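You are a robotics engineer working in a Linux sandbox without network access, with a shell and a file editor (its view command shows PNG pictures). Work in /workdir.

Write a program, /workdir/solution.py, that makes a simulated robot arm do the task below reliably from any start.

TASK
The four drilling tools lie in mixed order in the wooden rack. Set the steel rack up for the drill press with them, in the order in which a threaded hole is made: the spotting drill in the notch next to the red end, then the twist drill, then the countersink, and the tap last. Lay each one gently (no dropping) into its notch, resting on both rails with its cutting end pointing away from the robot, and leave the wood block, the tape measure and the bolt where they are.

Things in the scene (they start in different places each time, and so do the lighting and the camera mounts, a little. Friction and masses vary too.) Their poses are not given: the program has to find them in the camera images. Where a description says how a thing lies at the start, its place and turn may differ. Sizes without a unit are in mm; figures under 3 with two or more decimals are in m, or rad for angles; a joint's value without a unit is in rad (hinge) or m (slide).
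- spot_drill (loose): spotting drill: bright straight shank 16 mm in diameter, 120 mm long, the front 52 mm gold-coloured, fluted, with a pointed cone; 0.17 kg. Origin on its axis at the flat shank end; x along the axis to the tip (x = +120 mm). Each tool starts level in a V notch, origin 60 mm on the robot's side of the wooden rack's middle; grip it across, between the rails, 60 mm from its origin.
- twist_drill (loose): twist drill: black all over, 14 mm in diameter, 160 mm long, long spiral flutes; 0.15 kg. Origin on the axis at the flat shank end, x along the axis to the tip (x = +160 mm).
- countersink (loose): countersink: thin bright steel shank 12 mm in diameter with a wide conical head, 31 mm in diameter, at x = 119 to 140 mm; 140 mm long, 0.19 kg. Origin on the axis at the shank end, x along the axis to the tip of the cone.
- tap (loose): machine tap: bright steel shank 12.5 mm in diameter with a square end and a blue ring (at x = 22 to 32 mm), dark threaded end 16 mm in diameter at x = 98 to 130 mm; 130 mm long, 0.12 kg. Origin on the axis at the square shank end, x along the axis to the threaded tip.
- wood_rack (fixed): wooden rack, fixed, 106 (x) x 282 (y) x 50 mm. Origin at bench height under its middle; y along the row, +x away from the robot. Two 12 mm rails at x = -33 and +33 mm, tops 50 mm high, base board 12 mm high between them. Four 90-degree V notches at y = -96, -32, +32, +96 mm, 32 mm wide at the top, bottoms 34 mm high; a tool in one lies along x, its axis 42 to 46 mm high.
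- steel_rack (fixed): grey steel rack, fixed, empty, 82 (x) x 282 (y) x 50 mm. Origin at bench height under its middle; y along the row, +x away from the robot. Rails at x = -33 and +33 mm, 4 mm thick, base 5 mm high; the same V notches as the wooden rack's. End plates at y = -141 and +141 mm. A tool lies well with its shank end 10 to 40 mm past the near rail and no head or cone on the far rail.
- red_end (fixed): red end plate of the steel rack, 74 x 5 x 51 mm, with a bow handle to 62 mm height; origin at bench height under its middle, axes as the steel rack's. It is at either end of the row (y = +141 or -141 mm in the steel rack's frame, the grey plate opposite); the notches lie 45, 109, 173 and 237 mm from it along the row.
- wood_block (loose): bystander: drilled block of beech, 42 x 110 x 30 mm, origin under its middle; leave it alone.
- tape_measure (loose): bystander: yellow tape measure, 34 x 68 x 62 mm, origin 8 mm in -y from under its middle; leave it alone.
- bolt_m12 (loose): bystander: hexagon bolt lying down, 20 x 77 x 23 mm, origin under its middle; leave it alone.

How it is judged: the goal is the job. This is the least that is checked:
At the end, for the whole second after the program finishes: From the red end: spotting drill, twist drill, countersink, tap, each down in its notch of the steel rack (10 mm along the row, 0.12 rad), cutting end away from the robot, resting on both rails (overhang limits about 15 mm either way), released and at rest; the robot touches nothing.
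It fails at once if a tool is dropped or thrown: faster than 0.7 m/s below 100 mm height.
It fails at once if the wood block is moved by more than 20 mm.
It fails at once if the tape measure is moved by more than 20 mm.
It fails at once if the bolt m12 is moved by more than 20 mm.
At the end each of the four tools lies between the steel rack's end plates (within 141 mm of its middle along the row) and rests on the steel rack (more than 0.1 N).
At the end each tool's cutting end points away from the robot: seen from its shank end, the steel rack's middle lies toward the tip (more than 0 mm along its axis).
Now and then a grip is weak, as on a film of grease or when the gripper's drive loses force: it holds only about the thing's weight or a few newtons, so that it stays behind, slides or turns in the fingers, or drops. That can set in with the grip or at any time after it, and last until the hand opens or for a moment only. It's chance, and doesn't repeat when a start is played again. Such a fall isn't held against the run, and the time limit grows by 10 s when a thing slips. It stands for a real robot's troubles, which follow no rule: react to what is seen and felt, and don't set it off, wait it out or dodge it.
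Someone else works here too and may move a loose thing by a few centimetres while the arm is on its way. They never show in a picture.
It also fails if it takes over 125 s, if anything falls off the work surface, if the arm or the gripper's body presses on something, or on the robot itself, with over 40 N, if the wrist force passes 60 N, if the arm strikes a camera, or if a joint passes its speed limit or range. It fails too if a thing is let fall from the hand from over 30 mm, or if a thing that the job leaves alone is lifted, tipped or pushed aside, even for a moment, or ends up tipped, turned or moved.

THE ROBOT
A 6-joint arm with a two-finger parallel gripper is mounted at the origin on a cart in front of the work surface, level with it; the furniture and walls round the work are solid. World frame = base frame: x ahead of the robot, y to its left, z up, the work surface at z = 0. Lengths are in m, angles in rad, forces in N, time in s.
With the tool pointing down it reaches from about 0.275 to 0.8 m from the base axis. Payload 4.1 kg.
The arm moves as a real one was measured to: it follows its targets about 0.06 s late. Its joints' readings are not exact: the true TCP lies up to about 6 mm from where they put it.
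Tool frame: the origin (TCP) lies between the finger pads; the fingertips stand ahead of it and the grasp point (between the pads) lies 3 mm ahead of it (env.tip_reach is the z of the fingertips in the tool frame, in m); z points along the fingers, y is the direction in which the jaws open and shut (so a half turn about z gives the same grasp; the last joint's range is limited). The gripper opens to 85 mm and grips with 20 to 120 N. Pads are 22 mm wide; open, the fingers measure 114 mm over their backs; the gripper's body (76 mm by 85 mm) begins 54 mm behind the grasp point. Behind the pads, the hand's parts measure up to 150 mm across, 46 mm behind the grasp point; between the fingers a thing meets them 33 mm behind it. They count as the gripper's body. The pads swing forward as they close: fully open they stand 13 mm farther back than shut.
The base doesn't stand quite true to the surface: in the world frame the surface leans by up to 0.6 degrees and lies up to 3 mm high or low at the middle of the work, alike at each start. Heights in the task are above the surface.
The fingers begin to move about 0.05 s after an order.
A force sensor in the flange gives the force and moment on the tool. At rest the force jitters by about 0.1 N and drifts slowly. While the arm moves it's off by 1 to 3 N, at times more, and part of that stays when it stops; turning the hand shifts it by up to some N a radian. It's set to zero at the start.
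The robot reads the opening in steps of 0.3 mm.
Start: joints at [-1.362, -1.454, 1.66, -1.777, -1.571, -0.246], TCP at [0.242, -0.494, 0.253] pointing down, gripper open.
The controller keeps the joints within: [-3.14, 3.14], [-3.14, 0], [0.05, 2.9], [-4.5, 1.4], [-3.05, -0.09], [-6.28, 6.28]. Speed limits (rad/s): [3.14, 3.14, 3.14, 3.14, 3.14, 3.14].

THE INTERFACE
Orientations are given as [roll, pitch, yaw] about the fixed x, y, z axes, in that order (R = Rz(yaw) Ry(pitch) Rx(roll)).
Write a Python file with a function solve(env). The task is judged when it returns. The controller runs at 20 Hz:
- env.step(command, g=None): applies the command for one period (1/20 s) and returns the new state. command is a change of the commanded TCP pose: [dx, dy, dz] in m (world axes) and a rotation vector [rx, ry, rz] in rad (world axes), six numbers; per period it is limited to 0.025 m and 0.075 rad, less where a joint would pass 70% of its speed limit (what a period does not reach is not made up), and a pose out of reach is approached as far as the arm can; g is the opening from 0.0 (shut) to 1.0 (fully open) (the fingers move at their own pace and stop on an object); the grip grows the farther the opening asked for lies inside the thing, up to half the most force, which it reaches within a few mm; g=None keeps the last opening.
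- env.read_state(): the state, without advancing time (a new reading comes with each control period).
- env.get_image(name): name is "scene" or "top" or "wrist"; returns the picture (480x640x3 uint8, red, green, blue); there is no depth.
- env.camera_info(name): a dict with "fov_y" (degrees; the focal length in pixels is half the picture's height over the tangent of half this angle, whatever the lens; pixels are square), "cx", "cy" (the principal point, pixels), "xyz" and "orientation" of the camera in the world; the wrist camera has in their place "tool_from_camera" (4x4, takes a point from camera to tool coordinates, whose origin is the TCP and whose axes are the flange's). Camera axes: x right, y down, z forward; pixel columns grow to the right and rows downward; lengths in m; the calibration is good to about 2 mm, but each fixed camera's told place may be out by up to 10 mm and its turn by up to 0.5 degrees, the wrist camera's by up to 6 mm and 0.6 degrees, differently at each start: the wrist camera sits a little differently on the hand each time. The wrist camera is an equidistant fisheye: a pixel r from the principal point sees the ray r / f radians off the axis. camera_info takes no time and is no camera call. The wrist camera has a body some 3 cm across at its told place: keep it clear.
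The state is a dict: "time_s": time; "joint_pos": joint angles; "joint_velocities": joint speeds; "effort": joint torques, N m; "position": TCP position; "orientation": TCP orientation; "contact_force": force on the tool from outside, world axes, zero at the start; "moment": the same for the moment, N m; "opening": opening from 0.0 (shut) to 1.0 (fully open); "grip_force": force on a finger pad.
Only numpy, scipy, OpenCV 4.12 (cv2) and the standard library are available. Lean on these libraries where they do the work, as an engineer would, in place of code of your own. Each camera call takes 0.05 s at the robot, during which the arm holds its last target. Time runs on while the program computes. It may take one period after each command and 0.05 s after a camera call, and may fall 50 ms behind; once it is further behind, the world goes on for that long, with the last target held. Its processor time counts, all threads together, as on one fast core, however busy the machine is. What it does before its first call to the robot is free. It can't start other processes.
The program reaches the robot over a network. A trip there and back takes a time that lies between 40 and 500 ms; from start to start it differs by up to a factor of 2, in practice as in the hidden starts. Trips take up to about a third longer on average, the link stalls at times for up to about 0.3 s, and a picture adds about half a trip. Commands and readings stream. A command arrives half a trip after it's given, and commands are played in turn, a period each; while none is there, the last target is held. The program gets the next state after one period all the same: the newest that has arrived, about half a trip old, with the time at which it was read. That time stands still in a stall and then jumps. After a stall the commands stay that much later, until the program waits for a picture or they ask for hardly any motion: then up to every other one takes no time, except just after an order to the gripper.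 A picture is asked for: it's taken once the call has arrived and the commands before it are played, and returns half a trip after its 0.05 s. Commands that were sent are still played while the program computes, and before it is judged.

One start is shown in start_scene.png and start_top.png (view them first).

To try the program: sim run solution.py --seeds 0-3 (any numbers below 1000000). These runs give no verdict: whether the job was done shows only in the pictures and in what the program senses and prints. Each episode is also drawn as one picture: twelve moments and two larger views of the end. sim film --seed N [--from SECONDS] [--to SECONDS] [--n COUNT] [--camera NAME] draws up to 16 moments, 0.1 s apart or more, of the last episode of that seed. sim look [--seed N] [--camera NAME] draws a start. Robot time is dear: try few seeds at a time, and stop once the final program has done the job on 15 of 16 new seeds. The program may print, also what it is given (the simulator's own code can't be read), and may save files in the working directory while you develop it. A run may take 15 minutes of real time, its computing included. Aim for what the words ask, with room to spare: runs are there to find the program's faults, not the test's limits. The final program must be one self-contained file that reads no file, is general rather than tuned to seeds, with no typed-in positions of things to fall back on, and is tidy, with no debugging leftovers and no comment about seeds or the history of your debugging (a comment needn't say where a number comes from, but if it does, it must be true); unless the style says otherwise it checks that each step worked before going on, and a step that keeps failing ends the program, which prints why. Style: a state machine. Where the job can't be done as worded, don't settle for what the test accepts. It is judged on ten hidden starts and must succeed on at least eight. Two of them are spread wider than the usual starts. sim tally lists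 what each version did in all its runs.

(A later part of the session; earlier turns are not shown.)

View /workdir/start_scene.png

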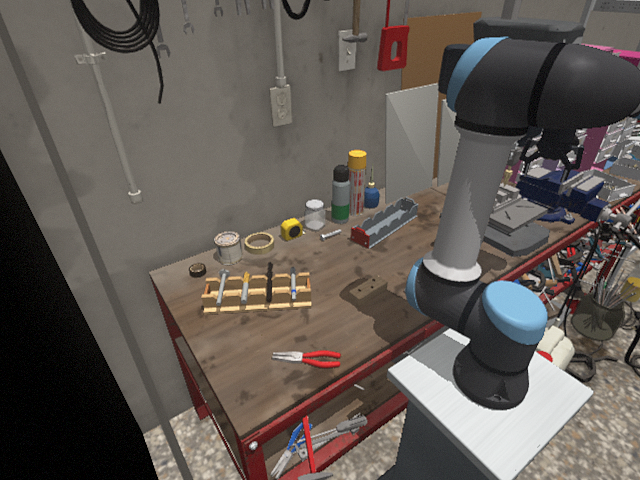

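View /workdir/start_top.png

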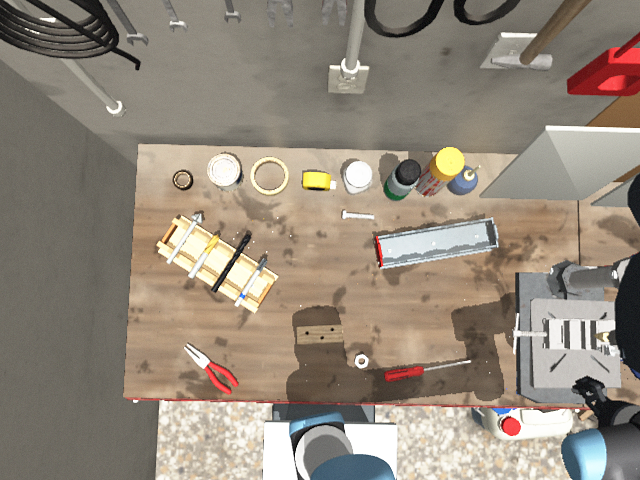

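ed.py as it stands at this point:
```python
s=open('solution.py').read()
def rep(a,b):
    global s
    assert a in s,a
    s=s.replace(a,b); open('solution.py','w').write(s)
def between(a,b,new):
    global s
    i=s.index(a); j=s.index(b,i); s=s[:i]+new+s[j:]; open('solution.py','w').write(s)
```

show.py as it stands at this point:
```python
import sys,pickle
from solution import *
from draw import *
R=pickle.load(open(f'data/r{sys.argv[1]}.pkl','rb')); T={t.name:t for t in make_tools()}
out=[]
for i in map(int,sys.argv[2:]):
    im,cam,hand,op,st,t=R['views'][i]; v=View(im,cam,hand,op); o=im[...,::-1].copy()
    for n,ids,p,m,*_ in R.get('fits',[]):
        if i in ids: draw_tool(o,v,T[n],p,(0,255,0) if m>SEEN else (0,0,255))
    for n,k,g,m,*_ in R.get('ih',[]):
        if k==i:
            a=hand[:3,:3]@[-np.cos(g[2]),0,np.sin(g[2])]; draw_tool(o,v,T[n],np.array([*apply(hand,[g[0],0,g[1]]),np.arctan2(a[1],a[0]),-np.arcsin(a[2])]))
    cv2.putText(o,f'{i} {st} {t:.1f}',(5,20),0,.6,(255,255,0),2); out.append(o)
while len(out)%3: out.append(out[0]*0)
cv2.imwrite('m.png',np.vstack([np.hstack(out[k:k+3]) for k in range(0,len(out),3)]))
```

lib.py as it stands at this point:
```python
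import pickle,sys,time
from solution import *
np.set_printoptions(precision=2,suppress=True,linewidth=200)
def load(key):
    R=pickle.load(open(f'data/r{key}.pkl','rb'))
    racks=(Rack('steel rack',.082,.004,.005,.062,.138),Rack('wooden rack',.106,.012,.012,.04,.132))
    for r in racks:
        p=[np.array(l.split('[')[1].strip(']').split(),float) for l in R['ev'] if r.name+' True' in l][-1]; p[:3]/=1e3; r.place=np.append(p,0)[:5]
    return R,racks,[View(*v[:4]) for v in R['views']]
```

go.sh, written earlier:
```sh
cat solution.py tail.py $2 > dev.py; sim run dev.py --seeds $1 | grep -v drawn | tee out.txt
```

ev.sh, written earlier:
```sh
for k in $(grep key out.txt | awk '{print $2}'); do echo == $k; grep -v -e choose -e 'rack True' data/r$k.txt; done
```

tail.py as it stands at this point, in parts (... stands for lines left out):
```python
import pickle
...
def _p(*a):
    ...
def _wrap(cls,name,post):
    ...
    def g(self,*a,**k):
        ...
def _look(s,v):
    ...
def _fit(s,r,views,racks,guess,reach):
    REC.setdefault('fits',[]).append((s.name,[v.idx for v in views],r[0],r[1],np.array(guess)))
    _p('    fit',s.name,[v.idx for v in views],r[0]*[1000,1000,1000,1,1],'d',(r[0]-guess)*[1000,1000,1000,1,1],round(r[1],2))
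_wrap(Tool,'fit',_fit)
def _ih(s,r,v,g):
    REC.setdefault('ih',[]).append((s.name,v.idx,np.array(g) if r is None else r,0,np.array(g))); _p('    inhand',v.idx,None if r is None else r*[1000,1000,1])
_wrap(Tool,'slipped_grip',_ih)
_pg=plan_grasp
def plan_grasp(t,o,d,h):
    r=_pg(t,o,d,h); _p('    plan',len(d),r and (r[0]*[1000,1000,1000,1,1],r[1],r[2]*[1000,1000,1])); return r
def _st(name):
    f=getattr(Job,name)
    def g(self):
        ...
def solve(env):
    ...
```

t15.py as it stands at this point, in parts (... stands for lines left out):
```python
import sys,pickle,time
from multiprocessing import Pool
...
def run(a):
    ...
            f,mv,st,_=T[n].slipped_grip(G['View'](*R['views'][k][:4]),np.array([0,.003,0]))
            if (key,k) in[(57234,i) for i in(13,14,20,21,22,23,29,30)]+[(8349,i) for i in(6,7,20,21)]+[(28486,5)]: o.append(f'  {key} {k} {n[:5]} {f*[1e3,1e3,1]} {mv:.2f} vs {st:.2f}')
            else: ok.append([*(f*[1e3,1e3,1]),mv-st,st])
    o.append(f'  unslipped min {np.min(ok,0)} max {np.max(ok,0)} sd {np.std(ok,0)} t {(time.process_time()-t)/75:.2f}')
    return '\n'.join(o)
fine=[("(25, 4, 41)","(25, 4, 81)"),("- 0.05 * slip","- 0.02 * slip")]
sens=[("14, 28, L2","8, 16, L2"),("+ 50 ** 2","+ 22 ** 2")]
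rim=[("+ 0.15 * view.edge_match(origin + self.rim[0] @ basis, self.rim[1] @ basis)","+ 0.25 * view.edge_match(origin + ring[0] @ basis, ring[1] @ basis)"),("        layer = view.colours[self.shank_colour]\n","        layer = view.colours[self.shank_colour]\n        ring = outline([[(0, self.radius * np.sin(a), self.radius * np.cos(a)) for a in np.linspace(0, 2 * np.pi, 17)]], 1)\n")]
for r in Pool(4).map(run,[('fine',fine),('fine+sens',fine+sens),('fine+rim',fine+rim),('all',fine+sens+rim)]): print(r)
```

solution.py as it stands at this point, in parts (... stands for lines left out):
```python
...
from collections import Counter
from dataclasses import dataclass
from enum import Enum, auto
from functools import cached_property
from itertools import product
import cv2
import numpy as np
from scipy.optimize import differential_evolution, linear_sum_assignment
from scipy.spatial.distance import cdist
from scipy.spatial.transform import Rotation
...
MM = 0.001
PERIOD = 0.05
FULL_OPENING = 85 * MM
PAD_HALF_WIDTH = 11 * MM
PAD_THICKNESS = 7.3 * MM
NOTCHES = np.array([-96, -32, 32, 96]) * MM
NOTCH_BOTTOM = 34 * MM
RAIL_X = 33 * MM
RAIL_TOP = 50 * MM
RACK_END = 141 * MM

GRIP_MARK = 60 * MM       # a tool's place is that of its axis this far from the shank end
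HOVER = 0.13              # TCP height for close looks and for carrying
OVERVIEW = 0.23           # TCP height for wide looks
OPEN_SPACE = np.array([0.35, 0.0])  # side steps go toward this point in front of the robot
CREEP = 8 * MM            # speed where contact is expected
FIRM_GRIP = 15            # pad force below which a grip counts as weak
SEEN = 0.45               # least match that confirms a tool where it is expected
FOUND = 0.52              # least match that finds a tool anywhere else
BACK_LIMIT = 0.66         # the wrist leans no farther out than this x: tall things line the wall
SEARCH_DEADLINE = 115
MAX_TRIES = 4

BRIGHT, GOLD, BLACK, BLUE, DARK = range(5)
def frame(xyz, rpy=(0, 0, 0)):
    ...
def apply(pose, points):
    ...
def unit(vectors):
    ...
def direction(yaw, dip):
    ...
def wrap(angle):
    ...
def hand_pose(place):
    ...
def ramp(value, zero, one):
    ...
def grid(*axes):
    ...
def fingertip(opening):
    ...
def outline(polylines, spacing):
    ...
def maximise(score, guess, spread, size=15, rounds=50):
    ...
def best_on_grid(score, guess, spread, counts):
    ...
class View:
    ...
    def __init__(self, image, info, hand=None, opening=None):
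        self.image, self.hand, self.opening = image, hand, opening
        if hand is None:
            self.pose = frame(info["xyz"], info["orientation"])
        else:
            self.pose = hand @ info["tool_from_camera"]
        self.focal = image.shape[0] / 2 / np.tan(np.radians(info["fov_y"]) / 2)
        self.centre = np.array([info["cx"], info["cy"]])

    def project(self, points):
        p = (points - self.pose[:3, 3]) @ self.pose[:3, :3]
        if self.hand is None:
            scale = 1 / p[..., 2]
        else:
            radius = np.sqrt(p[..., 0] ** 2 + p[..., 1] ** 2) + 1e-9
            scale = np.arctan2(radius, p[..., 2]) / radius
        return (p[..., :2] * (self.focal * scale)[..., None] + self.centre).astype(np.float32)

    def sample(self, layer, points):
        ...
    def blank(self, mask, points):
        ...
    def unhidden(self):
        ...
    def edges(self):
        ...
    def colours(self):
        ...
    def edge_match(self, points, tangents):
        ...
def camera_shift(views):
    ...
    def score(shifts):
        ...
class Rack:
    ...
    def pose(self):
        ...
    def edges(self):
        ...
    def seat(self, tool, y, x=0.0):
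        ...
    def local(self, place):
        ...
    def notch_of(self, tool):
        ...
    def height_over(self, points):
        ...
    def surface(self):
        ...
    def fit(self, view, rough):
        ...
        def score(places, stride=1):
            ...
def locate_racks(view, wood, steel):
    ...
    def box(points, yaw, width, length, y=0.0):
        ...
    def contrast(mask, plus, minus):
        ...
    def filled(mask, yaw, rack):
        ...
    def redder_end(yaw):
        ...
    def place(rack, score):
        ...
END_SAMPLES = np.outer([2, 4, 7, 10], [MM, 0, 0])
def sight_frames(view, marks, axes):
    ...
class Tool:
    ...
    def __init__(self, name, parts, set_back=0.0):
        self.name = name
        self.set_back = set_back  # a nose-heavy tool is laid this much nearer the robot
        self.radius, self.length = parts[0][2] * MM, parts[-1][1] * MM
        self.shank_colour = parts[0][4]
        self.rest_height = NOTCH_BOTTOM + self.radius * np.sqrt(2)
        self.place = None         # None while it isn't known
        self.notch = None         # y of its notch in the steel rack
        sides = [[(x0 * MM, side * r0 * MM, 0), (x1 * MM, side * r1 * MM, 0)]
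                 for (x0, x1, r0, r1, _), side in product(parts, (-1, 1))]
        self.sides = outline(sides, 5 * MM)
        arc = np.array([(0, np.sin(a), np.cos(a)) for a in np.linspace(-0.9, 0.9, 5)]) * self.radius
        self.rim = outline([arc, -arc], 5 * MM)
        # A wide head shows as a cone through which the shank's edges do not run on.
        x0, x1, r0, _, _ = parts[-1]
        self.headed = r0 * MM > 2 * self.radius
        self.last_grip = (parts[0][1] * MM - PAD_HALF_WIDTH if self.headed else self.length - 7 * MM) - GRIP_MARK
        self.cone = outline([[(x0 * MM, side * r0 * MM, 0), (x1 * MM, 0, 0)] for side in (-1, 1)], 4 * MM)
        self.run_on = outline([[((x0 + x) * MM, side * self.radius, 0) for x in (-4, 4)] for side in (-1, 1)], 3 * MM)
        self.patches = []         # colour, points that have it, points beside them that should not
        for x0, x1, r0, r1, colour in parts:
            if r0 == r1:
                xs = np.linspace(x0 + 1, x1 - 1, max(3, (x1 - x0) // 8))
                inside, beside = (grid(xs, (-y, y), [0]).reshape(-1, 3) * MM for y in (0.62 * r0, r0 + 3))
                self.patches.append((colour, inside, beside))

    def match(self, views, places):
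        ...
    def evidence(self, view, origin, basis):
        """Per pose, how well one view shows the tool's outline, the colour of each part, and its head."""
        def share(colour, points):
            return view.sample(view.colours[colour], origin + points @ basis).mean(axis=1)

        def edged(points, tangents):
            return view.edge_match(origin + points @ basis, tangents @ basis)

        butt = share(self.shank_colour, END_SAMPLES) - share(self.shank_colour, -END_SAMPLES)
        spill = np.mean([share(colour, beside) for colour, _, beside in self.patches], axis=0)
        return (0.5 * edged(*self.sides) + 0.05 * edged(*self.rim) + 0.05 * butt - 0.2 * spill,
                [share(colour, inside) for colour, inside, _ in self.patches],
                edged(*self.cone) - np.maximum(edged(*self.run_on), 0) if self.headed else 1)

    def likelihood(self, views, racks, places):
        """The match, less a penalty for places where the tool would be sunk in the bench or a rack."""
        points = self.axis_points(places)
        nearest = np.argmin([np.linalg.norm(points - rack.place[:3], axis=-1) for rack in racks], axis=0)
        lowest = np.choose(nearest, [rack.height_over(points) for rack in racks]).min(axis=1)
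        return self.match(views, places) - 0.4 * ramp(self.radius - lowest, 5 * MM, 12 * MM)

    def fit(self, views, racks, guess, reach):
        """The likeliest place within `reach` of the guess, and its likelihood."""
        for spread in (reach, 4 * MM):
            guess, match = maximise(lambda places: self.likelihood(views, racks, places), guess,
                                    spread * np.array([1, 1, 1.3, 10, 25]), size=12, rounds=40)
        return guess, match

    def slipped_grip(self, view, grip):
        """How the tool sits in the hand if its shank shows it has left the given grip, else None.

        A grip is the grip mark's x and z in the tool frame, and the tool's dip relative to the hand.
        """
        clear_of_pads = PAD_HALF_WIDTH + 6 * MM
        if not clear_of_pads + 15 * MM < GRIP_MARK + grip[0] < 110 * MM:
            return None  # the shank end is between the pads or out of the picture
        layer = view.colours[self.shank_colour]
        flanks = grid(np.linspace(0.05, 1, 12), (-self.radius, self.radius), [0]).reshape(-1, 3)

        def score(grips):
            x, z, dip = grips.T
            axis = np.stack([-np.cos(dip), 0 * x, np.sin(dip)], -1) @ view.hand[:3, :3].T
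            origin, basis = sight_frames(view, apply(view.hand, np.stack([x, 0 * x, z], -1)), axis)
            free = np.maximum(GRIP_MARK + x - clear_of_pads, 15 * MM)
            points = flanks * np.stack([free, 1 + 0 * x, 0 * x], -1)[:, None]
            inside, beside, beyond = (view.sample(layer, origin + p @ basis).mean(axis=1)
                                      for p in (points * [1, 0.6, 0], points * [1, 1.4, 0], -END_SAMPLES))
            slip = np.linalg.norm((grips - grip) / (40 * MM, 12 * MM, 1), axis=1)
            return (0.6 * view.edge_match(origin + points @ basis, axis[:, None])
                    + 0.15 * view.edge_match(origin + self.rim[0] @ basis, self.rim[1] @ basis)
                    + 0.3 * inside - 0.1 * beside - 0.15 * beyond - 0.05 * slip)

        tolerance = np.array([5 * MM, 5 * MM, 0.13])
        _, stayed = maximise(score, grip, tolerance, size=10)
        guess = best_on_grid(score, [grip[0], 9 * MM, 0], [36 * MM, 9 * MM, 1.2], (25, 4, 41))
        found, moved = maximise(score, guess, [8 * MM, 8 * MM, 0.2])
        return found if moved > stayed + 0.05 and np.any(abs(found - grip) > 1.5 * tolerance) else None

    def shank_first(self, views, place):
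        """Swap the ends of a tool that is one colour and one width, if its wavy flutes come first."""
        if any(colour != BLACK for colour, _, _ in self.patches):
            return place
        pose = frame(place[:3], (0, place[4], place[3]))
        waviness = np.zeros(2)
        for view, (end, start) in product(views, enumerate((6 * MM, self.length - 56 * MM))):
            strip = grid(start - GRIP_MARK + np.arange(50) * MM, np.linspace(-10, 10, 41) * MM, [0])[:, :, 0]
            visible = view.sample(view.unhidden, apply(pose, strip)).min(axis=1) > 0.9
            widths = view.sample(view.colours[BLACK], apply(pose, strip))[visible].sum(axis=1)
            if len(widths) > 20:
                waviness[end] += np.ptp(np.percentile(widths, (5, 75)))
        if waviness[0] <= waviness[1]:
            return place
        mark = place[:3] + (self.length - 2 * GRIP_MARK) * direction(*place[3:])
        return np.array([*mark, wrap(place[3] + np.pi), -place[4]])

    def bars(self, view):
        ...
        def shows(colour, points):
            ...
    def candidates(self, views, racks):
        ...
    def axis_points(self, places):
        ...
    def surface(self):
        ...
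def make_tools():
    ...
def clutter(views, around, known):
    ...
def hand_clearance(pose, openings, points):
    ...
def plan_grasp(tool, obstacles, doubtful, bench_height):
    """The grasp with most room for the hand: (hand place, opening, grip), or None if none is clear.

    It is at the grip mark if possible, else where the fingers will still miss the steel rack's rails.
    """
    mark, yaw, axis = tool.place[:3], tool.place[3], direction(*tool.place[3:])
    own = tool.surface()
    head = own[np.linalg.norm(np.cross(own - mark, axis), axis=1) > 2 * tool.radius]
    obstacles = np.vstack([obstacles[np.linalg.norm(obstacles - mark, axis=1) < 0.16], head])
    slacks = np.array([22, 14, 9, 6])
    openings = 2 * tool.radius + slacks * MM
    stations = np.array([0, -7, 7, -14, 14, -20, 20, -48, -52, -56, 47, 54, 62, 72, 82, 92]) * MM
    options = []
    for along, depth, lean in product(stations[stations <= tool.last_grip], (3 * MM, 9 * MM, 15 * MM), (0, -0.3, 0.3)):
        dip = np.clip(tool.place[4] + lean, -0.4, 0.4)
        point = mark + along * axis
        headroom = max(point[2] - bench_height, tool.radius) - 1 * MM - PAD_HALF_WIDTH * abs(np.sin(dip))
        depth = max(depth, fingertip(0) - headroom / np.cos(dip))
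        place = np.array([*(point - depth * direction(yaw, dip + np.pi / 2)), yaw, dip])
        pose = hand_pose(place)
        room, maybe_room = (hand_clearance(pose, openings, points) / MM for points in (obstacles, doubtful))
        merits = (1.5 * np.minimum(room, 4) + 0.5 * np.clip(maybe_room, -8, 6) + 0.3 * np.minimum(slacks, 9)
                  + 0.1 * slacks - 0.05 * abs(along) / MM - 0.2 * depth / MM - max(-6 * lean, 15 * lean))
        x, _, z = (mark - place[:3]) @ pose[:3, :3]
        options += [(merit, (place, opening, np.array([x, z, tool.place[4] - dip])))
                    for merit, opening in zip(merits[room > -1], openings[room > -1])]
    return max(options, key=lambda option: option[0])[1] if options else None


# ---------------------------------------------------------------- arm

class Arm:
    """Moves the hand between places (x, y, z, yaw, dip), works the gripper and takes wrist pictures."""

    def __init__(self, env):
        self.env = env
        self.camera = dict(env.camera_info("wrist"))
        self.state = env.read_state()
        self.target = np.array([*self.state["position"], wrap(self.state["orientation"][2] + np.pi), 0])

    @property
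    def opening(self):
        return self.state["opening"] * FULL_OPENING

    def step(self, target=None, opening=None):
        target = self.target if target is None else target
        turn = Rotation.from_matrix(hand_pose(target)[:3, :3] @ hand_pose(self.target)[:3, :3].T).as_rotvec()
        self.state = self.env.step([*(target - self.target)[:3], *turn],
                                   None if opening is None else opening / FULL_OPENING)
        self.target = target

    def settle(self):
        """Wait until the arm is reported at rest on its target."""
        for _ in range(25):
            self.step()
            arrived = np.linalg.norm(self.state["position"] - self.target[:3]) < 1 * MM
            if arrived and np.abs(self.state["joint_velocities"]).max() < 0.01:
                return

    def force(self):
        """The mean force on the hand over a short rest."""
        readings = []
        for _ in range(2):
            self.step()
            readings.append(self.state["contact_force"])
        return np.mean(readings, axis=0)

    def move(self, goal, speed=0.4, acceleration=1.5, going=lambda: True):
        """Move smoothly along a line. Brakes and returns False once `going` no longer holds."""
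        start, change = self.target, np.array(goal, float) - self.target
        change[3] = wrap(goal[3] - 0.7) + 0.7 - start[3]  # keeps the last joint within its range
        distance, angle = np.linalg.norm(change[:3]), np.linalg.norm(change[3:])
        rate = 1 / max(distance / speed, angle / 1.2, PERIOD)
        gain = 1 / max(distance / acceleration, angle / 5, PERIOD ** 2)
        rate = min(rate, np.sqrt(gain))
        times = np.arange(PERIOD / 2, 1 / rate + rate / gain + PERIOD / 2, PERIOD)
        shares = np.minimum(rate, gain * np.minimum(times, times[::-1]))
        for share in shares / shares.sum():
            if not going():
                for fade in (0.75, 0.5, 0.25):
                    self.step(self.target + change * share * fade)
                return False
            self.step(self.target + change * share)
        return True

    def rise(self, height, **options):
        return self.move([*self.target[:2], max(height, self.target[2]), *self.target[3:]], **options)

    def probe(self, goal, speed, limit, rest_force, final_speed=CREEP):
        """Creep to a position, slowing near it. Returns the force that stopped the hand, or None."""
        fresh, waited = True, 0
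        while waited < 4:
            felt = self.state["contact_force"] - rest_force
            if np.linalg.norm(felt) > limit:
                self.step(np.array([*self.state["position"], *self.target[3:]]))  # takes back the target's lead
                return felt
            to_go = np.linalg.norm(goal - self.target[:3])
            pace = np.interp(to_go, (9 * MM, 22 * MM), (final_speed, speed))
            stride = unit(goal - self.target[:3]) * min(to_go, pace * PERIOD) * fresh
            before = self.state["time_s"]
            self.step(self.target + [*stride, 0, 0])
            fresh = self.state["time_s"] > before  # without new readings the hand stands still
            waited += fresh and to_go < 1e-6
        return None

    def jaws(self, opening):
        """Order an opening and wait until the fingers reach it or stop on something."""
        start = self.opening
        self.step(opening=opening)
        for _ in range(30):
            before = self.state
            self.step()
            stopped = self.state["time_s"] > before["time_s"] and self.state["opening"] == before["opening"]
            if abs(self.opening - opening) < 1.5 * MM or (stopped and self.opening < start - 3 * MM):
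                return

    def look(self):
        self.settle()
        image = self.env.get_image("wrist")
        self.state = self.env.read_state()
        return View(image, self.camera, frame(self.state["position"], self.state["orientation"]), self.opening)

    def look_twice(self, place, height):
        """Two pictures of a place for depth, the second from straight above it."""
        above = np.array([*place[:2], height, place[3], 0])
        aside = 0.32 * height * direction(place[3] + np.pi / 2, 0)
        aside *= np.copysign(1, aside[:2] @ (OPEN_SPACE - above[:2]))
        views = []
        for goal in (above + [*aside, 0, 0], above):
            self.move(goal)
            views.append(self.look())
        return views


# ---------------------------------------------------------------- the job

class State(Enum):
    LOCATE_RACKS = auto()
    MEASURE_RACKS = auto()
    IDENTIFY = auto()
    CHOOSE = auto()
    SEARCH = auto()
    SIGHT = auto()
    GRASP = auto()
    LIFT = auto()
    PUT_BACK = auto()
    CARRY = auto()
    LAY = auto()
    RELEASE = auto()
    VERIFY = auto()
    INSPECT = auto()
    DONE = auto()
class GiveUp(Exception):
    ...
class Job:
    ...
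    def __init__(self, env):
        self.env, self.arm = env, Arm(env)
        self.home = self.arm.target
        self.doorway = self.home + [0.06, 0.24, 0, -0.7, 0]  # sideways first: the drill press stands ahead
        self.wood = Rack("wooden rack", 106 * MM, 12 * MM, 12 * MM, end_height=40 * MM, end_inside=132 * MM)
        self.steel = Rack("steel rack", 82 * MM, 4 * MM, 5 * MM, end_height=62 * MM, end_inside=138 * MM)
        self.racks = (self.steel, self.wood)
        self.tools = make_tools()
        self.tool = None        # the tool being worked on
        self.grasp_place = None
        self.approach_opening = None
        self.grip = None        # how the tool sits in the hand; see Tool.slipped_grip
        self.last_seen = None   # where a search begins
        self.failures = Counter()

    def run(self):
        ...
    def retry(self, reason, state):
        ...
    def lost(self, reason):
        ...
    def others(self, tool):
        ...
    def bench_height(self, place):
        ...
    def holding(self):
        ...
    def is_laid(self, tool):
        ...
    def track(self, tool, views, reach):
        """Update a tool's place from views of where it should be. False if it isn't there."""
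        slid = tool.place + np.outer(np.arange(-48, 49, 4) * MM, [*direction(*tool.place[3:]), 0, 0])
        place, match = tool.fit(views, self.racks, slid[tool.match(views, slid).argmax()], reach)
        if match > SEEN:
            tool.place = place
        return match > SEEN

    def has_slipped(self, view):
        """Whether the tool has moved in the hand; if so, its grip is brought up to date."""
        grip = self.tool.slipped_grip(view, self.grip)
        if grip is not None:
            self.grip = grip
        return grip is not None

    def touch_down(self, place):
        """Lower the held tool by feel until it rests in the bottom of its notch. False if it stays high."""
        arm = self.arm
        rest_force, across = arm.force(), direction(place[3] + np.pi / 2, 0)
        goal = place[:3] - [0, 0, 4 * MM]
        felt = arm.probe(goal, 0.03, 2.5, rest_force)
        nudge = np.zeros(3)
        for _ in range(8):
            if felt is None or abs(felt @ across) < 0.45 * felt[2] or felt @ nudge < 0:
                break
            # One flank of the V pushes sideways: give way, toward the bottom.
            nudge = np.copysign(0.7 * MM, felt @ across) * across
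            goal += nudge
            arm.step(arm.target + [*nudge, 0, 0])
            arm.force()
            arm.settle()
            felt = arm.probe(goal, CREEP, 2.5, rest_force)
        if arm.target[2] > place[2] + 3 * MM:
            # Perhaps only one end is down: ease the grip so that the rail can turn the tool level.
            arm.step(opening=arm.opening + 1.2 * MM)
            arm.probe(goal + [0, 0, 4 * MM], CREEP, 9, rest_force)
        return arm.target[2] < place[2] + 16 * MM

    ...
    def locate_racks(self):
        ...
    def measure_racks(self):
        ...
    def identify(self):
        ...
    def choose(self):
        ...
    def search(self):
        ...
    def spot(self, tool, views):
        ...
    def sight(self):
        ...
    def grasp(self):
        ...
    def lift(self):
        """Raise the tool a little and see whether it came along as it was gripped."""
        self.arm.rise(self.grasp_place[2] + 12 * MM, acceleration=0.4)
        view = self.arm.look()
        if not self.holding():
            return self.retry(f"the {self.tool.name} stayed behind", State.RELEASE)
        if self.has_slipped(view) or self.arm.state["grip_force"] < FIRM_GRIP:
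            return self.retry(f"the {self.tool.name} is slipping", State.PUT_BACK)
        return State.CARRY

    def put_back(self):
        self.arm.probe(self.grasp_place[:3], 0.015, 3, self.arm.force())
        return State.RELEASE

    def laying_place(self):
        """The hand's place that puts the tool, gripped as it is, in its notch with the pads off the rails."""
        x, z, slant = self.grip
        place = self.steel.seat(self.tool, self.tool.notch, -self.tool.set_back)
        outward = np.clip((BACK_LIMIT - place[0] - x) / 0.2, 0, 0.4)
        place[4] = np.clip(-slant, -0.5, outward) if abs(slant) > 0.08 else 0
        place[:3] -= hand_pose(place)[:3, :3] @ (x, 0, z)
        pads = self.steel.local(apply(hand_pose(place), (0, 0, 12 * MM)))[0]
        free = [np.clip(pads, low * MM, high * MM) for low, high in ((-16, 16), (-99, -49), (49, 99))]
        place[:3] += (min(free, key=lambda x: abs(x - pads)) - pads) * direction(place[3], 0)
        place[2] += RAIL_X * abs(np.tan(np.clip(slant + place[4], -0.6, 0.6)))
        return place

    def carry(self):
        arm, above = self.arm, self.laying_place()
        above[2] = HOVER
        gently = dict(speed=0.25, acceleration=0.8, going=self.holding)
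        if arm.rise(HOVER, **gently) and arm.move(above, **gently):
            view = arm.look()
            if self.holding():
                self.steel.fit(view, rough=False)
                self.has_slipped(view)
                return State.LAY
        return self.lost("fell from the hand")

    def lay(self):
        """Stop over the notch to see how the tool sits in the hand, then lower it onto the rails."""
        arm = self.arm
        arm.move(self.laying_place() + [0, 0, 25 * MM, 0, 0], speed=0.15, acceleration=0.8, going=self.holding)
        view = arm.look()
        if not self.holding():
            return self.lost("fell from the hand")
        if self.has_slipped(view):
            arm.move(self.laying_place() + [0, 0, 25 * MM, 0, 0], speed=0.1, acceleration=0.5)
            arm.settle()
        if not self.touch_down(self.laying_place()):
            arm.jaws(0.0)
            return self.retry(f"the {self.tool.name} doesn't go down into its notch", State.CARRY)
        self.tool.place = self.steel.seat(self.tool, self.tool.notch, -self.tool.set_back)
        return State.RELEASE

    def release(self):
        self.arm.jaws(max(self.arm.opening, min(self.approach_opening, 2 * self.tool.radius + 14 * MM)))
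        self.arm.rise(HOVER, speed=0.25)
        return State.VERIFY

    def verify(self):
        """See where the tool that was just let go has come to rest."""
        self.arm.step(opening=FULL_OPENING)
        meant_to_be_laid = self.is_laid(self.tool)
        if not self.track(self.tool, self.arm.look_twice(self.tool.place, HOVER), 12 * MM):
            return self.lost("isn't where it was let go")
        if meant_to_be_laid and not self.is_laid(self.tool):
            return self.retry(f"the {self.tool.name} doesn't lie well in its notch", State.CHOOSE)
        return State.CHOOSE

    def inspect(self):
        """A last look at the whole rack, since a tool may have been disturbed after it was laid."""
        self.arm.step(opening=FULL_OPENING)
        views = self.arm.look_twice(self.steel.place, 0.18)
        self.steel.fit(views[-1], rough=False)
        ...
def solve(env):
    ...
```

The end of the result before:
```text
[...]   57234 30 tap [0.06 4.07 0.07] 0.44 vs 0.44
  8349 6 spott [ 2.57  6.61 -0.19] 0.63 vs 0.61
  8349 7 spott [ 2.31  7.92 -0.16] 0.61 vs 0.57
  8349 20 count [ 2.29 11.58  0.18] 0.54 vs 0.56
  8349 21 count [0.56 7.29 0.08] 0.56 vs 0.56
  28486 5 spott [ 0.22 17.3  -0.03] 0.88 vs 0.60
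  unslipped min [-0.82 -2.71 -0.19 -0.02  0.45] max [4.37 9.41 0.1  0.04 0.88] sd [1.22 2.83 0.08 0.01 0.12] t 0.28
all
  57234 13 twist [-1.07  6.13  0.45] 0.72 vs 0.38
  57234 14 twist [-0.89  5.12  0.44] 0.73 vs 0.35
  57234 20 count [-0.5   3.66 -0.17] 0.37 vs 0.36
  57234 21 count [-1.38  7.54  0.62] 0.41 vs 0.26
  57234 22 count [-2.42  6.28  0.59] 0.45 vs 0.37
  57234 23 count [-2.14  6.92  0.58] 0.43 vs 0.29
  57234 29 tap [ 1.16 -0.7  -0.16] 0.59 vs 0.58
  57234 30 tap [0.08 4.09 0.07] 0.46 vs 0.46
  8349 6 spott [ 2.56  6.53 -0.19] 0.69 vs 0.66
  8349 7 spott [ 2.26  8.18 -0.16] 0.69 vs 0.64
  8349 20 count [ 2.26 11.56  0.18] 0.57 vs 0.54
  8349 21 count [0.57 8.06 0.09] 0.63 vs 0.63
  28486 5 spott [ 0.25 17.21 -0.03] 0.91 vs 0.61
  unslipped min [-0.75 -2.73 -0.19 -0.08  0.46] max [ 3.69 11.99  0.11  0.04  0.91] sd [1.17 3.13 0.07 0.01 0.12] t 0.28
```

```bash
cd /workdir; python3 - <<'E'
from ed import *
rep('''    def slipped_grip(self, view, grip):
        """How the tool sits in the hand if its shank shows it has left the given grip, else None.
''','''    def read_grip(self, view, grip):
        """How the shank shows the tool to sit in the hand, and whether that confirms the given grip.
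''')
rep("            return None  # the shank end","            return grip, True  # nothing to go by: the shank end")
rep("(25, 4, 41)","(25, 4, 61)"); rep("- 0.05 * slip","- 0.03 * slip")
rep("points * [1, 1.4, 0], -END_SAMPLES))","points * [1, 1.4, 0], past_end))")
rep('''[0]).reshape(-1, 3)

        def score(grips):''','''[0]).reshape(-1, 3)
        past_end = -END_SAMPLES - [0, 0, self.radius]

        def score(grips):''')
rep('''        return found if moved > stayed + 0.05 and np.any(abs(found - grip) > 1.5 * tolerance) else None''',
'''        slipped = moved > stayed + 0.06 and np.any(abs(found - grip) > 1.5 * tolerance)
        return (found if moved > 0.36 else grip), stayed > 0.36 and not slipped''')
rep("see Tool.slipped_grip\n","see Tool.read_grip\n        self.grip_remeasured = False\n")
between("    def has_slipped","    def touch_down",'''    def grip_in_doubt(self, view):
        """Whether the tool is held firmly, but has been felt or seen to slip since its grip was measured."""
        if self.arm.state["grip_force"] < FIRM_GRIP:
            return False  # the rails will turn a loosely held tool level
        if self.arm.least_grip < FIRM_GRIP:
            return True
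        return not (self.grip_remeasured or self.tool.read_grip(view, self.grip)[1])

''')
rep("FIRM_GRIP = 15 ","FIRM_GRIP = 40 ")
rep('''        self.target = target

''','''        self.target = target
        self.least_grip = min(self.least_grip, self.state["grip_force"])

''')
rep('''np.pi), 0])

    @property
    def opening''','''np.pi), 0])
        self.least_grip = 0.0  # the lowest pad force since this was last reset

    @property
    def opening''')
between("        if self.has_slipped(view) or","    def put_back",'''        if self.arm.state["grip_force"] < FIRM_GRIP or not self.tool.read_grip(view, self.grip)[1]:
            return self.retry(f"the {self.tool.name} is slipping", State.PUT_BACK)
        self.arm.least_grip, self.grip_remeasured = np.inf, False
        return State.CARRY

''')
rep("        place[2] += RAIL_X * abs(np.tan(np.clip(slant + place[4], -0.6, 0.6)))\n","")
between("    def carry(self)","    def release(self)",'''    def carry(self):
        """Bring the tool over its notch and measure the rack again from there."""
        arm, above = self.arm, self.laying_place()
        above[2] = HOVER
        gently = dict(speed=0.25, acceleration=0.8, going=self.holding)
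        if arm.rise(HOVER, **gently) and arm.move(above, **gently):
            view = arm.look()
            if self.holding():
                self.steel.fit(view, rough=False)
                if self.grip_in_doubt(view):
                    return self.retry(f"the {self.tool.name} has slipped in the hand", State.MEASURE_GRIP)
                return State.LAY
        return self.lost("fell from the hand")

    def measure_grip(self):
        """Step back from the rack, so that the bright shank stands out against the bench."""
        arm, place = self.arm, self.steel.seat(self.tool, self.tool.notch, self.grip[0] - 95 * MM)
        place[2] = HOVER + 30 * MM
        gently = dict(speed=0.2, acceleration=0.8, going=self.holding)
        if not (arm.rise(place[2], **gently) and arm.move(place, **gently)):
            return self.lost("fell from the hand")
        self.grip, _ = self.tool.read_grip(arm.look(), self.grip)
        arm.least_grip, self.grip_remeasured = np.inf, True
        return State.CARRY

    def lay(self):
        """Stop just over the notch for a last check of the grip, then lower the tool onto the rails."""
        arm, place = self.arm, self.laying_place()
        droop = 50 * MM * abs(np.sin(self.grip[2] + place[4]))
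        arm.move(place + [0, 0, 25 * MM + droop, 0, 0], speed=0.15, acceleration=0.8, going=self.holding)
        view = arm.look()
        if not self.holding():
            return self.lost("fell from the hand")
        if self.grip_in_doubt(view):
            return self.retry(f"the {self.tool.name} has slipped in the hand", State.MEASURE_GRIP)
        if not self.touch_down(place):
            arm.step(opening=0.0)
            arm.settle()
            return self.retry(f"the {self.tool.name} doesn't go down into its notch", State.MEASURE_GRIP)
        self.tool.place = self.steel.seat(self.tool, self.tool.notch, -self.tool.set_back)
        return State.RELEASE

''')
rep("    LAY = auto()","    MEASURE_GRIP = auto()\n    LAY = auto()")
t=open('tail.py').read()
t=t.replace("np.array(g) if r is None else r,0","r[0],0").replace("None if r is None else r*[1000,1000,1]","r[0]*[1000,1000,1],r[1]").replace("'slipped_grip'","'read_grip'")
open('tail.py','w').write(t)
E
grep -n "has_slipped\|slipped_grip" solution.py; sh go.sh 109 inj2.py; sh ev.sh | grep -v -e 'probe None' -e jaws -e fit -e plan| cut -c1-150
```

```text
seed 109: ran (116.37 s, 7.29 s of it while the program computed)
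  peaks (forces smoothed over 0.04 s; joint_speed as a share of its limit): {'wrist_N': 9.8, 'joint_speed': 0.58}
  printed:
    eased spotting drill 20 1.9 13.4
    15.8 s: the spotting drill has slipped in the hand; going to MEASURE_GRIP
    eased twist drill 21 1.7 31.6
    34.0 s: the twist drill has slipped in the hand; going to MEASURE_GRIP
    eased countersink 21 2.2 50.9
    54.1 s: the countersink has slipped in the hand; going to MEASURE_GRIP
    62.3 s: the countersink isn't where it was let go; going to SEARCH
    67.3 s: the countersink isn't where it was; going to SEARCH
    78.6 s: the countersink is slipping; going to PUT_BACK
    90.7 s: the countersink is slipping; going to PUT_BACK
    102.8 s: the countersink is slipping; going to PUT_BACK
    Stopped: the countersink is slipping (4 times).
    key 57234
1 run
== 57234
0.0 locate_racks 
1.1 measure_racks 
5.2 identify 
6.4 sight spotting drill
8.2 grasp spotting drill
10.9 lift spotting drill
    inhand 5 [0.497 4.283 0.022] True
13.4 carry spotting drill
!! the spotting drill has slipped in the hand
15.8 measure_grip spotting drill
    inhand 7 [ 0.17   2.959 -0.015] True
17.4 carry spotting drill
18.6 lay spotting drill
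    probe [-0.151 -1.603  3.192] left 4.9 F [-0.303 -3.095  4.918]
    probe [-1.051 -1.034  3.712] left 4.3 F [-1.68  -1.556  7.255]
21.7 release spotting drill
22.5 verify spotting drill
23.9 sight twist drill
26.2 grasp twist drill
29.0 lift twist drill
    inhand 14 [-0.408  2.919  0.002] True
31.6 carry twist drill
!! the twist drill has slipped in the hand
34.0 measure_grip twist drill
    inhand 16 [-0.59   5.955  0.434] False
35.6 carry twist drill
36.8 lay twist drill
    probe [ 0.443 -2.197  3.311] left 4.0 F [ 0.352 -3.282  4.36 ]
    probe [-0.222 -0.765  3.231] left 3.4 F [-0.95  -0.892  5.512]
40.1 release twist drill
40.9 verify twist drill
42.8 sight countersink
45.6 grasp countersink
48.3 lift countersink
    inhand 23 [0.724 3.988 0.038] True
51.0 carry countersink
!! the countersink has slipped in the hand
54.1 measure_grip countersink
    inhand 25 [-37.112  19.769   0.829] False
55.5 carry countersink
56.8 lay countersink
    probe [ 0.843 -2.51   3.668] left 16.9 F [ 0.965 -3.369  7.017]
    probe [-0.271  1.128  2.478] left 17.2 F [-0.139  1.369  3.872]
    probe [0.803 0.169 9.973] left 12.0 F [ 0.475  0.61  11.321]
59.8 release countersink
60.5 verify countersink
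!! the countersink isn't where it was let go
62.3 search countersink
64.4 sight countersink
!! the countersink isn't where it was
67.3 search countersink
69.4 sight countersink
72.3 grasp countersink
77.9 lift countersink
    inhand 38 [-16.743   8.925   0.065] False
!! the countersink is slipping
78.6 put_back countersink
    probe [-1.051  1.157  2.745] left 0.1 F [-1.479  1.017  3.059]
80.4 release countersink
81.2 verify countersink
82.9 sight countersink
84.5 grasp countersink
90.0 lift countersink
    inhand 43 [-16.823   9.272   0.074] False
!! the countersink is slipping
90.7 put_back countersink
    probe [-0.098  1.94   3.022] left 0.1 F [-0.46   2.192  3.532]
92.5 release countersink
93.2 verify countersink
95.0 sight countersink
96.6 grasp countersink
102.1 lift countersink
    inhand 48 [-16.655   8.388   0.069] False
!! the countersink is slipping
102.8 put_back countersink
    probe [0.197 0.457 3.659] left 0.0 F [-0.121  0.222  3.582]
104.6 release countersink
105.4 verify countersink
107.0 sight countersink
108.7 grasp countersink
114.2 lift countersink
    inhand 53 [-16.839   8.282   0.069] False
```

```bash
cd /workdir; sed -n '/^60.5/,/^78.6/p' data/r57234.txt | cut -c1-150; python3 show.py 57234 24 25 27 29 31 33 35 37 38
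```

View /workdir/m.png

```text
60.5 verify countersink
    fit countersink [28, 29] [514.767 332.969  40.55    0.283  -0.317] d [-13.162   1.905   0.131   0.066  -0.317] 0.33
!! the countersink isn't where it was let go
62.3 search countersink
    fit countersink [30, 31] [519.806 330.668  51.052   0.217   0.353] d [ 5.235 -0.461  4.604  0.036  0.166] 0.54
    fit countersink [30, 31] [763.493 310.985  18.949  -2.675   0.008] d [0.943 3.496 2.11  0.055 0.071] 0.44
    fit countersink [30, 31] [731.039  58.589  63.113  -2.37    0.028] d [-11.736  15.621  17.934  -0.007  -0.037] 0.42
    fit countersink [30, 31] [710.321 112.766  70.475  -0.714   0.307] d [ 3.72  -2.436 11.123 -0.013  0.178] 0.39
64.4 choose countersink
64.4 sight countersink
    rack steel rack True [572.093 308.56   -3.795   0.215   0.015]
    fit countersink [32, 33] [512.261 326.913  54.114   0.162   0.217] d [-11.212  -4.563   4.444  -0.055  -0.136] 0.44
!! the countersink isn't where it was
67.3 search countersink
    fit countersink [34, 35] [518.919 330.158  50.601   0.203   0.301] d [ 5.131 -0.68   4.199  0.022  0.119] 0.52
    fit countersink [34, 35] [521.103 330.209  52.583   0.215   0.381] d [ 0.095 -1.43  -5.225  0.025 -0.042] 0.54
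    fit countersink [34, 35] [544.865 328.696  70.003  -0.502   0.369] d [ 4.181 -4.545  0.363  0.034  0.115] 0.43
    fit countersink [34, 35] [737.792  30.009  44.949  -2.696  -0.093] d [-9.861  3.597 11.296 -0.015  0.084] 0.41
69.4 choose countersink
69.4 sight countersink
    rack steel rack True [572.098 308.585  -3.72    0.214   0.013]
    fit countersink [36, 37] [519.973 328.292  52.159   0.199   0.325] d [-4.758 -2.711  1.063 -0.016 -0.056] 0.51
    plan 0 (array([514.408, 327.167,  57.235,   0.199,   0.325]), np.float64(0.034), array([-7.,  3.,  0.]))
72.3 grasp countersink
    jaws 34.1 0.0 F [1.947 1.048 0.182]
    probe None left -0.0 F [ 0.074  0.014 -0.392]
    jaws 9.8 58.4 F [2.171 3.086 0.865]
77.9 lift countersink
    inhand 38 [-16.743   8.925   0.065] False
!! the countersink is slipping
78.6 put_back countersink
```

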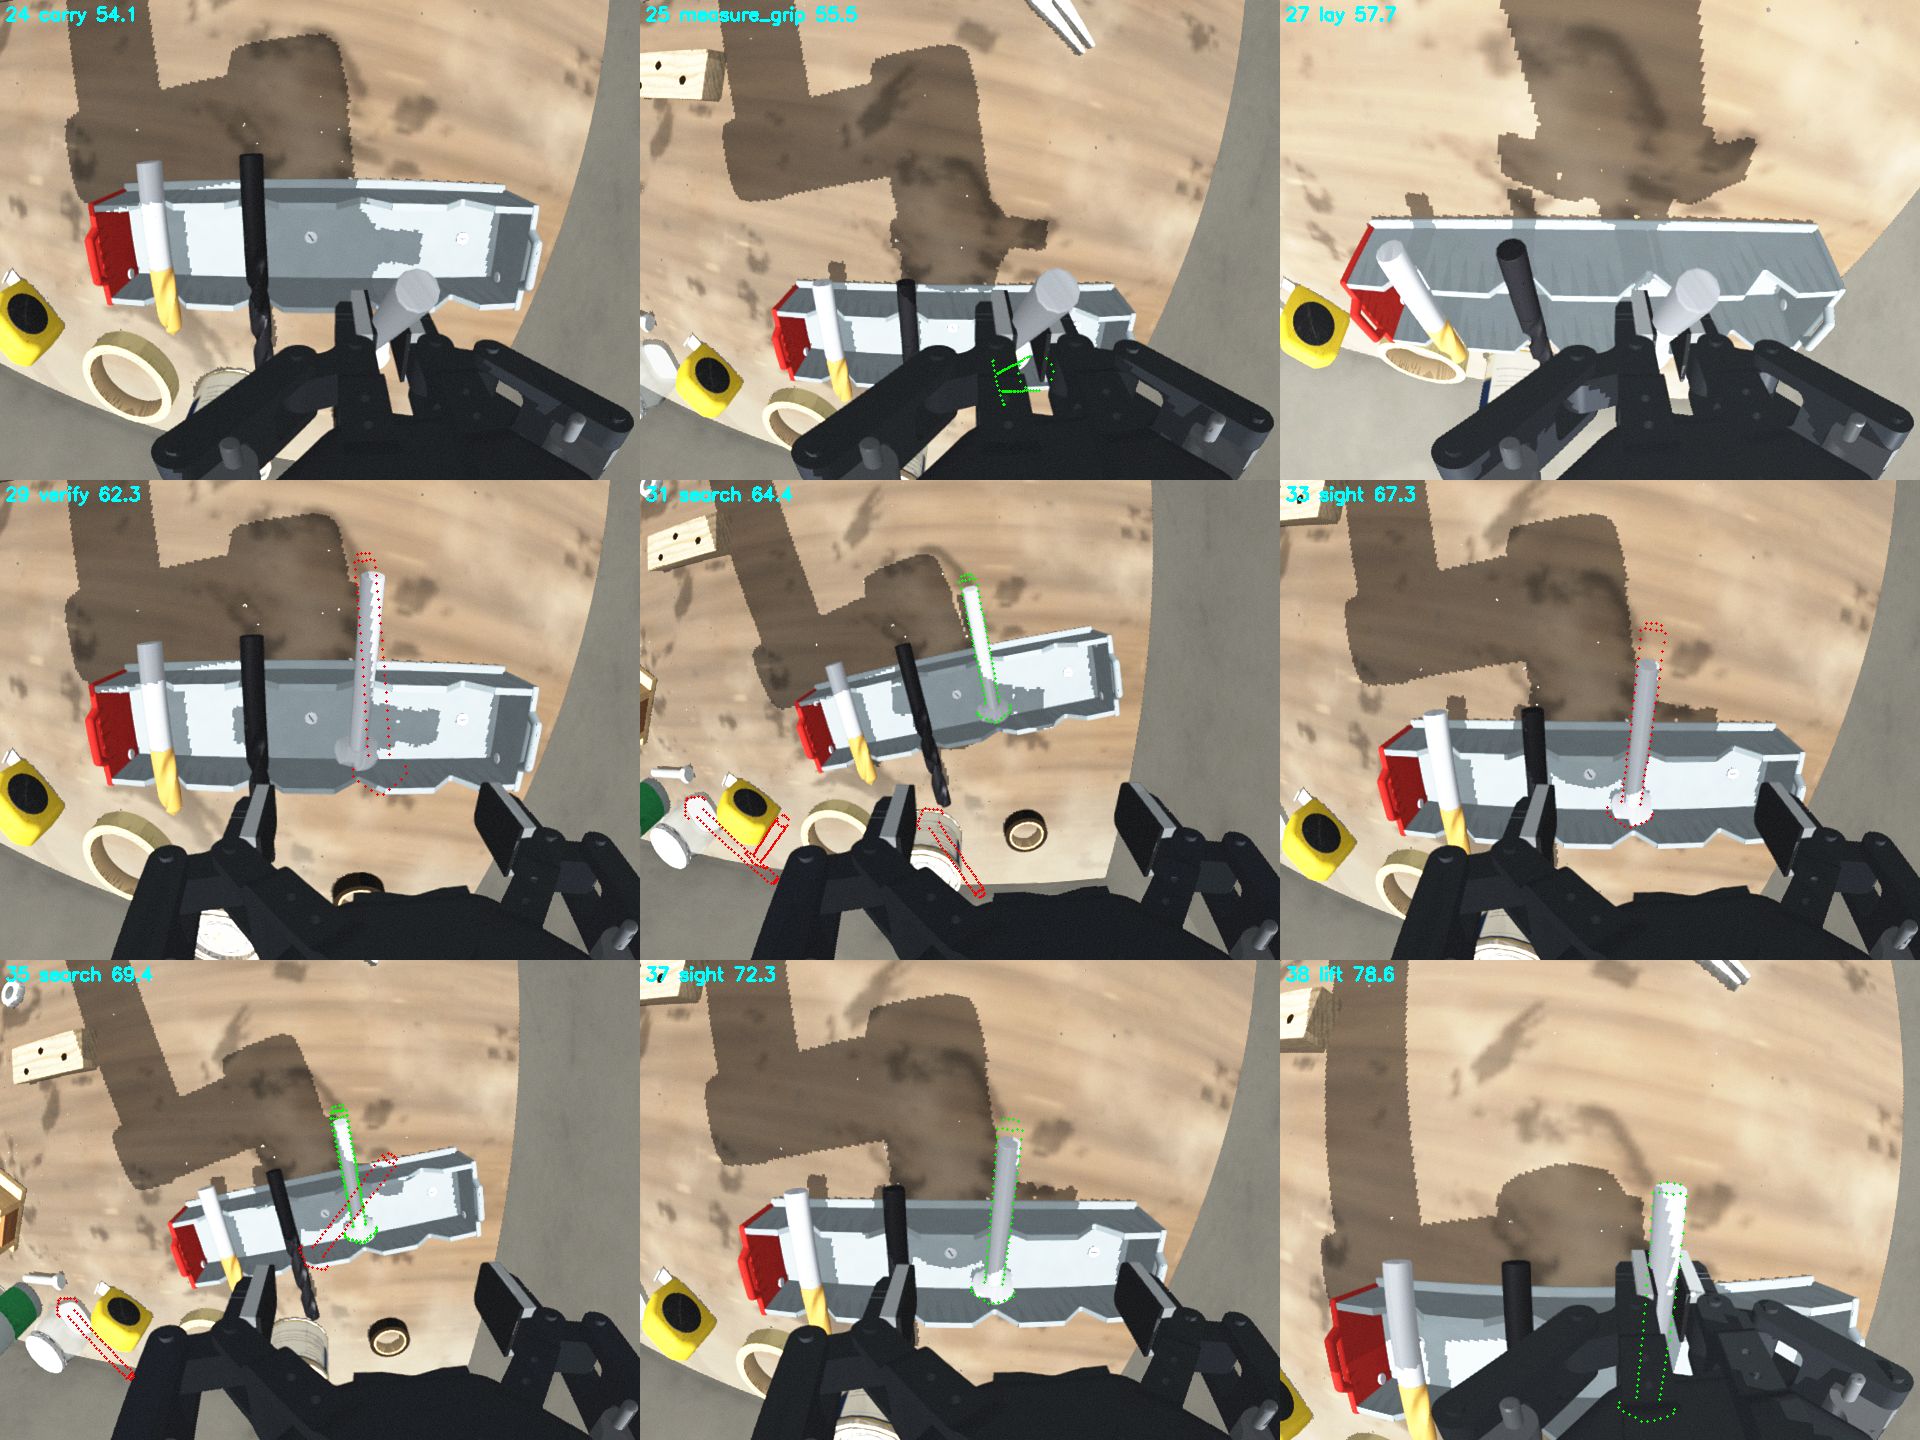

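```bash
cd /workdir; python3 - <<'E'
from ed import *
between("        layer = view.colours[self.shank_colour]","    def shank_first",'''        if self.shank_colour != BLACK:
            view = view.unmasked()  # a turned shank rises in front of the black fingers
        layer, radius = view.colours[self.shank_colour], self.radius
        flanks = grid(np.linspace(0.05, 1, 12), (-radius, radius), [0]).reshape(-1, 3)
        end = np.array([(0, np.sin(a), -np.cos(a)) for a in np.linspace(-1.4, 1.4, 9)]) * radius
        past_end = np.vstack([1.3 * end - [2 * MM, 0, 0], -END_SAMPLES - [0, 0, radius]])

        def score(grips):
            x, z, dip = grips.T
            axis = np.stack([-np.cos(dip), 0 * x, np.sin(dip)], -1) @ view.hand[:3, :3].T
            origin, basis = sight_frames(view, apply(view.hand, np.stack([x, 0 * x, z], -1)), axis)
            free = np.maximum(GRIP_MARK + x - clear_of_pads, 15 * MM)
            sides = flanks * np.stack([free, 1 + 0 * x, 0 * x], -1)[:, None]
            inside, beside, face, beyond = (view.sample(layer, origin + points @ basis).mean(axis=1) for points in
                                            (sides * [1, 0.6, 0], sides * [1, 1.4, 0], 0.7 * end + [2 * MM, 0, 0], past_end))
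            slip = np.linalg.norm((grips - grip) / (15 * MM, 12 * MM, 1), axis=1)
            return (0.6 * view.edge_match(origin + sides @ basis, axis[:, None])
                    + 0.15 * view.edge_match(origin + self.rim[0] @ basis, self.rim[1] @ basis)
                    + 0.15 * (inside + face - beyond) - 0.1 * beside - 0.03 * slip)

        tolerance = np.array([5 * MM, 5 * MM, 0.13])
        _, stayed = maximise(score, grip, tolerance, size=10)
        guess = best_on_grid(score, [grip[0], max(grip[1], 9 * MM), 0], [21 * MM, 9 * MM, 1.2], (15, 5, 81))
        found, moved = maximise(score, guess, [8 * MM, 8 * MM, 0.2])
        slipped = moved > stayed + 0.06 and np.any(abs(found - grip) > 1.5 * tolerance)
        return (found if moved > 0.36 else grip), stayed > 0.36 and not slipped

''')
rep('''        self.image, self.hand, self.opening = image, hand, opening''','''        self.image, self.info, self.hand, self.opening = image, info, hand, opening''')
rep('''    def project(self''','''    def unmasked(self):
        """The same view, with the gripper left in the picture."""
        return View(self.image, self.info, self.hand)

    def project(self''')
rep("self.grip[0] - 95 * MM","self.grip[0] - 125 * MM")
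rep('''        self.run_on =''','''        self.crown = outline([[((x0 - 4) * MM, r0 * MM * np.sin(a), r0 * MM * np.cos(a))
                               for a in np.linspace(0, 2 * np.pi, 17)]], 6 * MM)
        self.run_on =''')
between("        return (0.5 * edged(*self.sides)","    def likelihood",'''        shape, head = 0.5 * edged(*self.sides) + 0.05 * edged(*self.rim) + 0.08 * butt - 0.2 * spill, 1
        if self.headed:
            crown = edged(*self.crown)
            shape += 0.1 * crown
            head = np.maximum(edged(*self.cone), crown) - np.maximum(edged(*self.run_on), 0)
        return shape, [share(colour, inside) for colour, inside, _ in self.patches], head

''')
rep("# A wide head shows as a cone through which the shank's edges do not run on.","# A wide head shows as a cone, or end-on as a ring, and the shank's edges do not run on through it.")
between('''        if self.arm.state["grip_force"] < FIRM_GRIP or not''',"        self.arm.least_grip, self.grip_rem",'''        self.grip, as_planned = self.tool.read_grip(view, self.grip)
        askew = f"the {self.tool.name} has shifted in the fingers"
        if self.arm.state["grip_force"] < FIRM_GRIP:
            return self.retry(f"the grip on the {self.tool.name} is weak", State.PUT_BACK)
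        if not as_planned and not self.failures[askew]:  # a second time, it is carried as it sits
            return self.retry(askew, State.PUT_BACK)
''')
rep("        self.grip, as_planned = self.tool","        grip, as_planned = self.tool")
rep('''            return self.retry(askew, State.PUT_BACK)
''','''            return self.retry(askew, State.PUT_BACK)
        if not as_planned:
            self.grip = grip
''')
E
cat > t15.py <<'E'
from lib import *
from multiprocessing import Pool
T={t.name:t for t in make_tools()}
def run(key):
    R,racks,V=load(key); o=[];ok=[]
    for n,k,g,m,g0 in R['ih']+([('countersink',k,0,0,np.array([0,.003,0])) for k in(24,27)] if key==57234 else []):
        f,c=T[n].read_grip(V[k],g0)
        if not c: o.append(f'{key} {k} {n[:5]} {g0*[1e3,1e3,1]} -> {f*[1e3,1e3,1]}')
        else: ok.append((f-g0)*[1e3,1e3,1])
    o.append(f'{key} confirmed {len(ok)} min {np.min(ok,0)} max {np.max(ok,0)}')
    t=T['countersink']
    if key==57234:
        for ids in((30,31),(34,35),(28,29),(32,33),(36,37)):
            vs=[V[i] for i in ids]; F=sorted([t.fit(vs,racks,g,.012) for g in t.candidates(vs,racks)],key=lambda f:-f[1])
            o.append(' | '.join(f'{(racks[0].local(p)*1e3).round()} {wrap(p[3]-racks[0].place[3]):.2f} {p[4]:.2f} ={m:.2f}' for p,m in F))
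    else:
        for n,ids,p,m,g in R['fits']:
            if n==t.name:
                q,m=t.fit([V[i] for i in ids],racks,g,.012); o[-1]+=f'  cs dip {q[4]:.2f} m {m:.2f}'
    return '\n'.join(o)
for r in Pool(4).map(run,(57234,8349,28486,45510,12415,50022,39598,54171,17225)): print(r)
E
python3 t15.py
```

```text
57234 16 twist [0. 3. 0.] -> [-0.59  5.95  0.43]
57234 25 count [0. 3. 0.] -> [-0.    7.82  0.84]
57234 38 count [-7.  3.  0.] -> [-16.76   9.25   0.07]
57234 43 count [-7.  3.  0.] -> [-16.87   9.3    0.07]
57234 48 count [-7.  3.  0.] -> [-16.65   8.25   0.07]
57234 53 count [-7.  3.  0.] -> [-16.82   8.11   0.07]
57234 24 count [0. 3. 0.] -> [-0.13  7.76  0.84]
57234 27 count [0. 3. 0.] -> [0.09 7.62 0.84]
57234 confirmed 4 min [-0.4  -0.22 -0.01] max [0.69 1.13 0.04]
[-29. 105.   8.] -1.58 -0.04 =0.58 | [-46.  33.  54.] -0.00 0.36 =0.57 | [-39. 105.  37.] -1.57 0.03 =0.52 | [-41. -36.  51.] 1.59 -0.12 =0.50
[-45.  33.  57.] -0.00 0.40 =0.59 | [-22.  27.  72.] -0.72 0.36 =0.48 | [-14. 105.  10.] -1.56 0.06 =0.46 | [17. 89. 23.] 1.70 -0.29 =0.45
[ 147. -284.   30.] 1.40 0.01 =0.51 | [ 130. -271.   16.] -0.87 0.19 =0.50 | [-25.  94.  33.] -1.55 0.10 =0.50 | [-40.  93.  43.] -1.58 0.05 =0.49
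[-47.  31.  56.] -0.02 0.32 =0.53 | [ 124. -261.   24.] -0.79 0.24 =0.50 | [-39.  15.  57.] -0.41 0.08 =0.48 | [-28.  94.  31.] -1.54 0.09 =0.45
[ 114. -252.   34.] -0.78 0.25 =0.51 | [-23.  93.  37.] -1.55 0.04 =0.47 | [ 114. -252.   17.] -0.77 0.06 =0.47 | [-26. 103.  20.] -1.59 0.13 =0.46
8349 confirmed 12 min [-0.07 -6.23 -0.2 ] max [3.71 7.11 0.17]  cs dip -0.03 m 0.93  cs dip -0.02 m 0.85  cs dip -0.03 m 0.82
28486 5 spott [0. 3. 0.] -> [ 0.17 17.06 -0.03]
28486 confirmed 12 min [-0.14 -0.39 -0.16] max [2.7  9.04 0.  ]  cs dip -0.03 m 0.90  cs dip -0.03 m 0.87  cs dip -0.02 m 0.88
45510 confirmed 12 min [ 0.18 -3.87 -0.16] max [2.98 5.07 0.03]  cs dip -0.03 m 0.89  cs dip -0.03 m 0.80  cs dip -0.03 m 0.80
12415 confirmed 12 min [ 0.21 -4.16 -0.18] max [ 2.83  2.88 -0.02]  cs dip -0.04 m 0.95  cs dip -0.04 m 0.82  cs dip -0.02 m 0.83
50022 confirmed 12 min [-1.   -0.97 -0.13] max [1.79 5.46 0.08]  cs dip -0.05 m 0.80  cs dip -0.04 m 0.83  cs dip -0.03 m 0.82
39598 confirmed 12 min [-0.38 -0.8  -0.15] max [ 3.25  3.37 -0.  ]  cs dip -0.02 m 0.92  cs dip -0.03 m 0.89  cs dip -0.03 m 0.87
54171 confirmed 12 min [ 0.19 -1.92 -0.08] max [4.35 3.48 0.03]  cs dip -0.01 m 0.90  cs dip -0.03 m 0.82  cs dip -0.01 m 0.79
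17225 confirmed 14 min [-0.69 -0.85 -0.13] max [1.26 4.33 0.05]  cs dip -0.03 m 0.98  cs dip -0.04 m 0.87  cs dip -0.02 m 0.84
```

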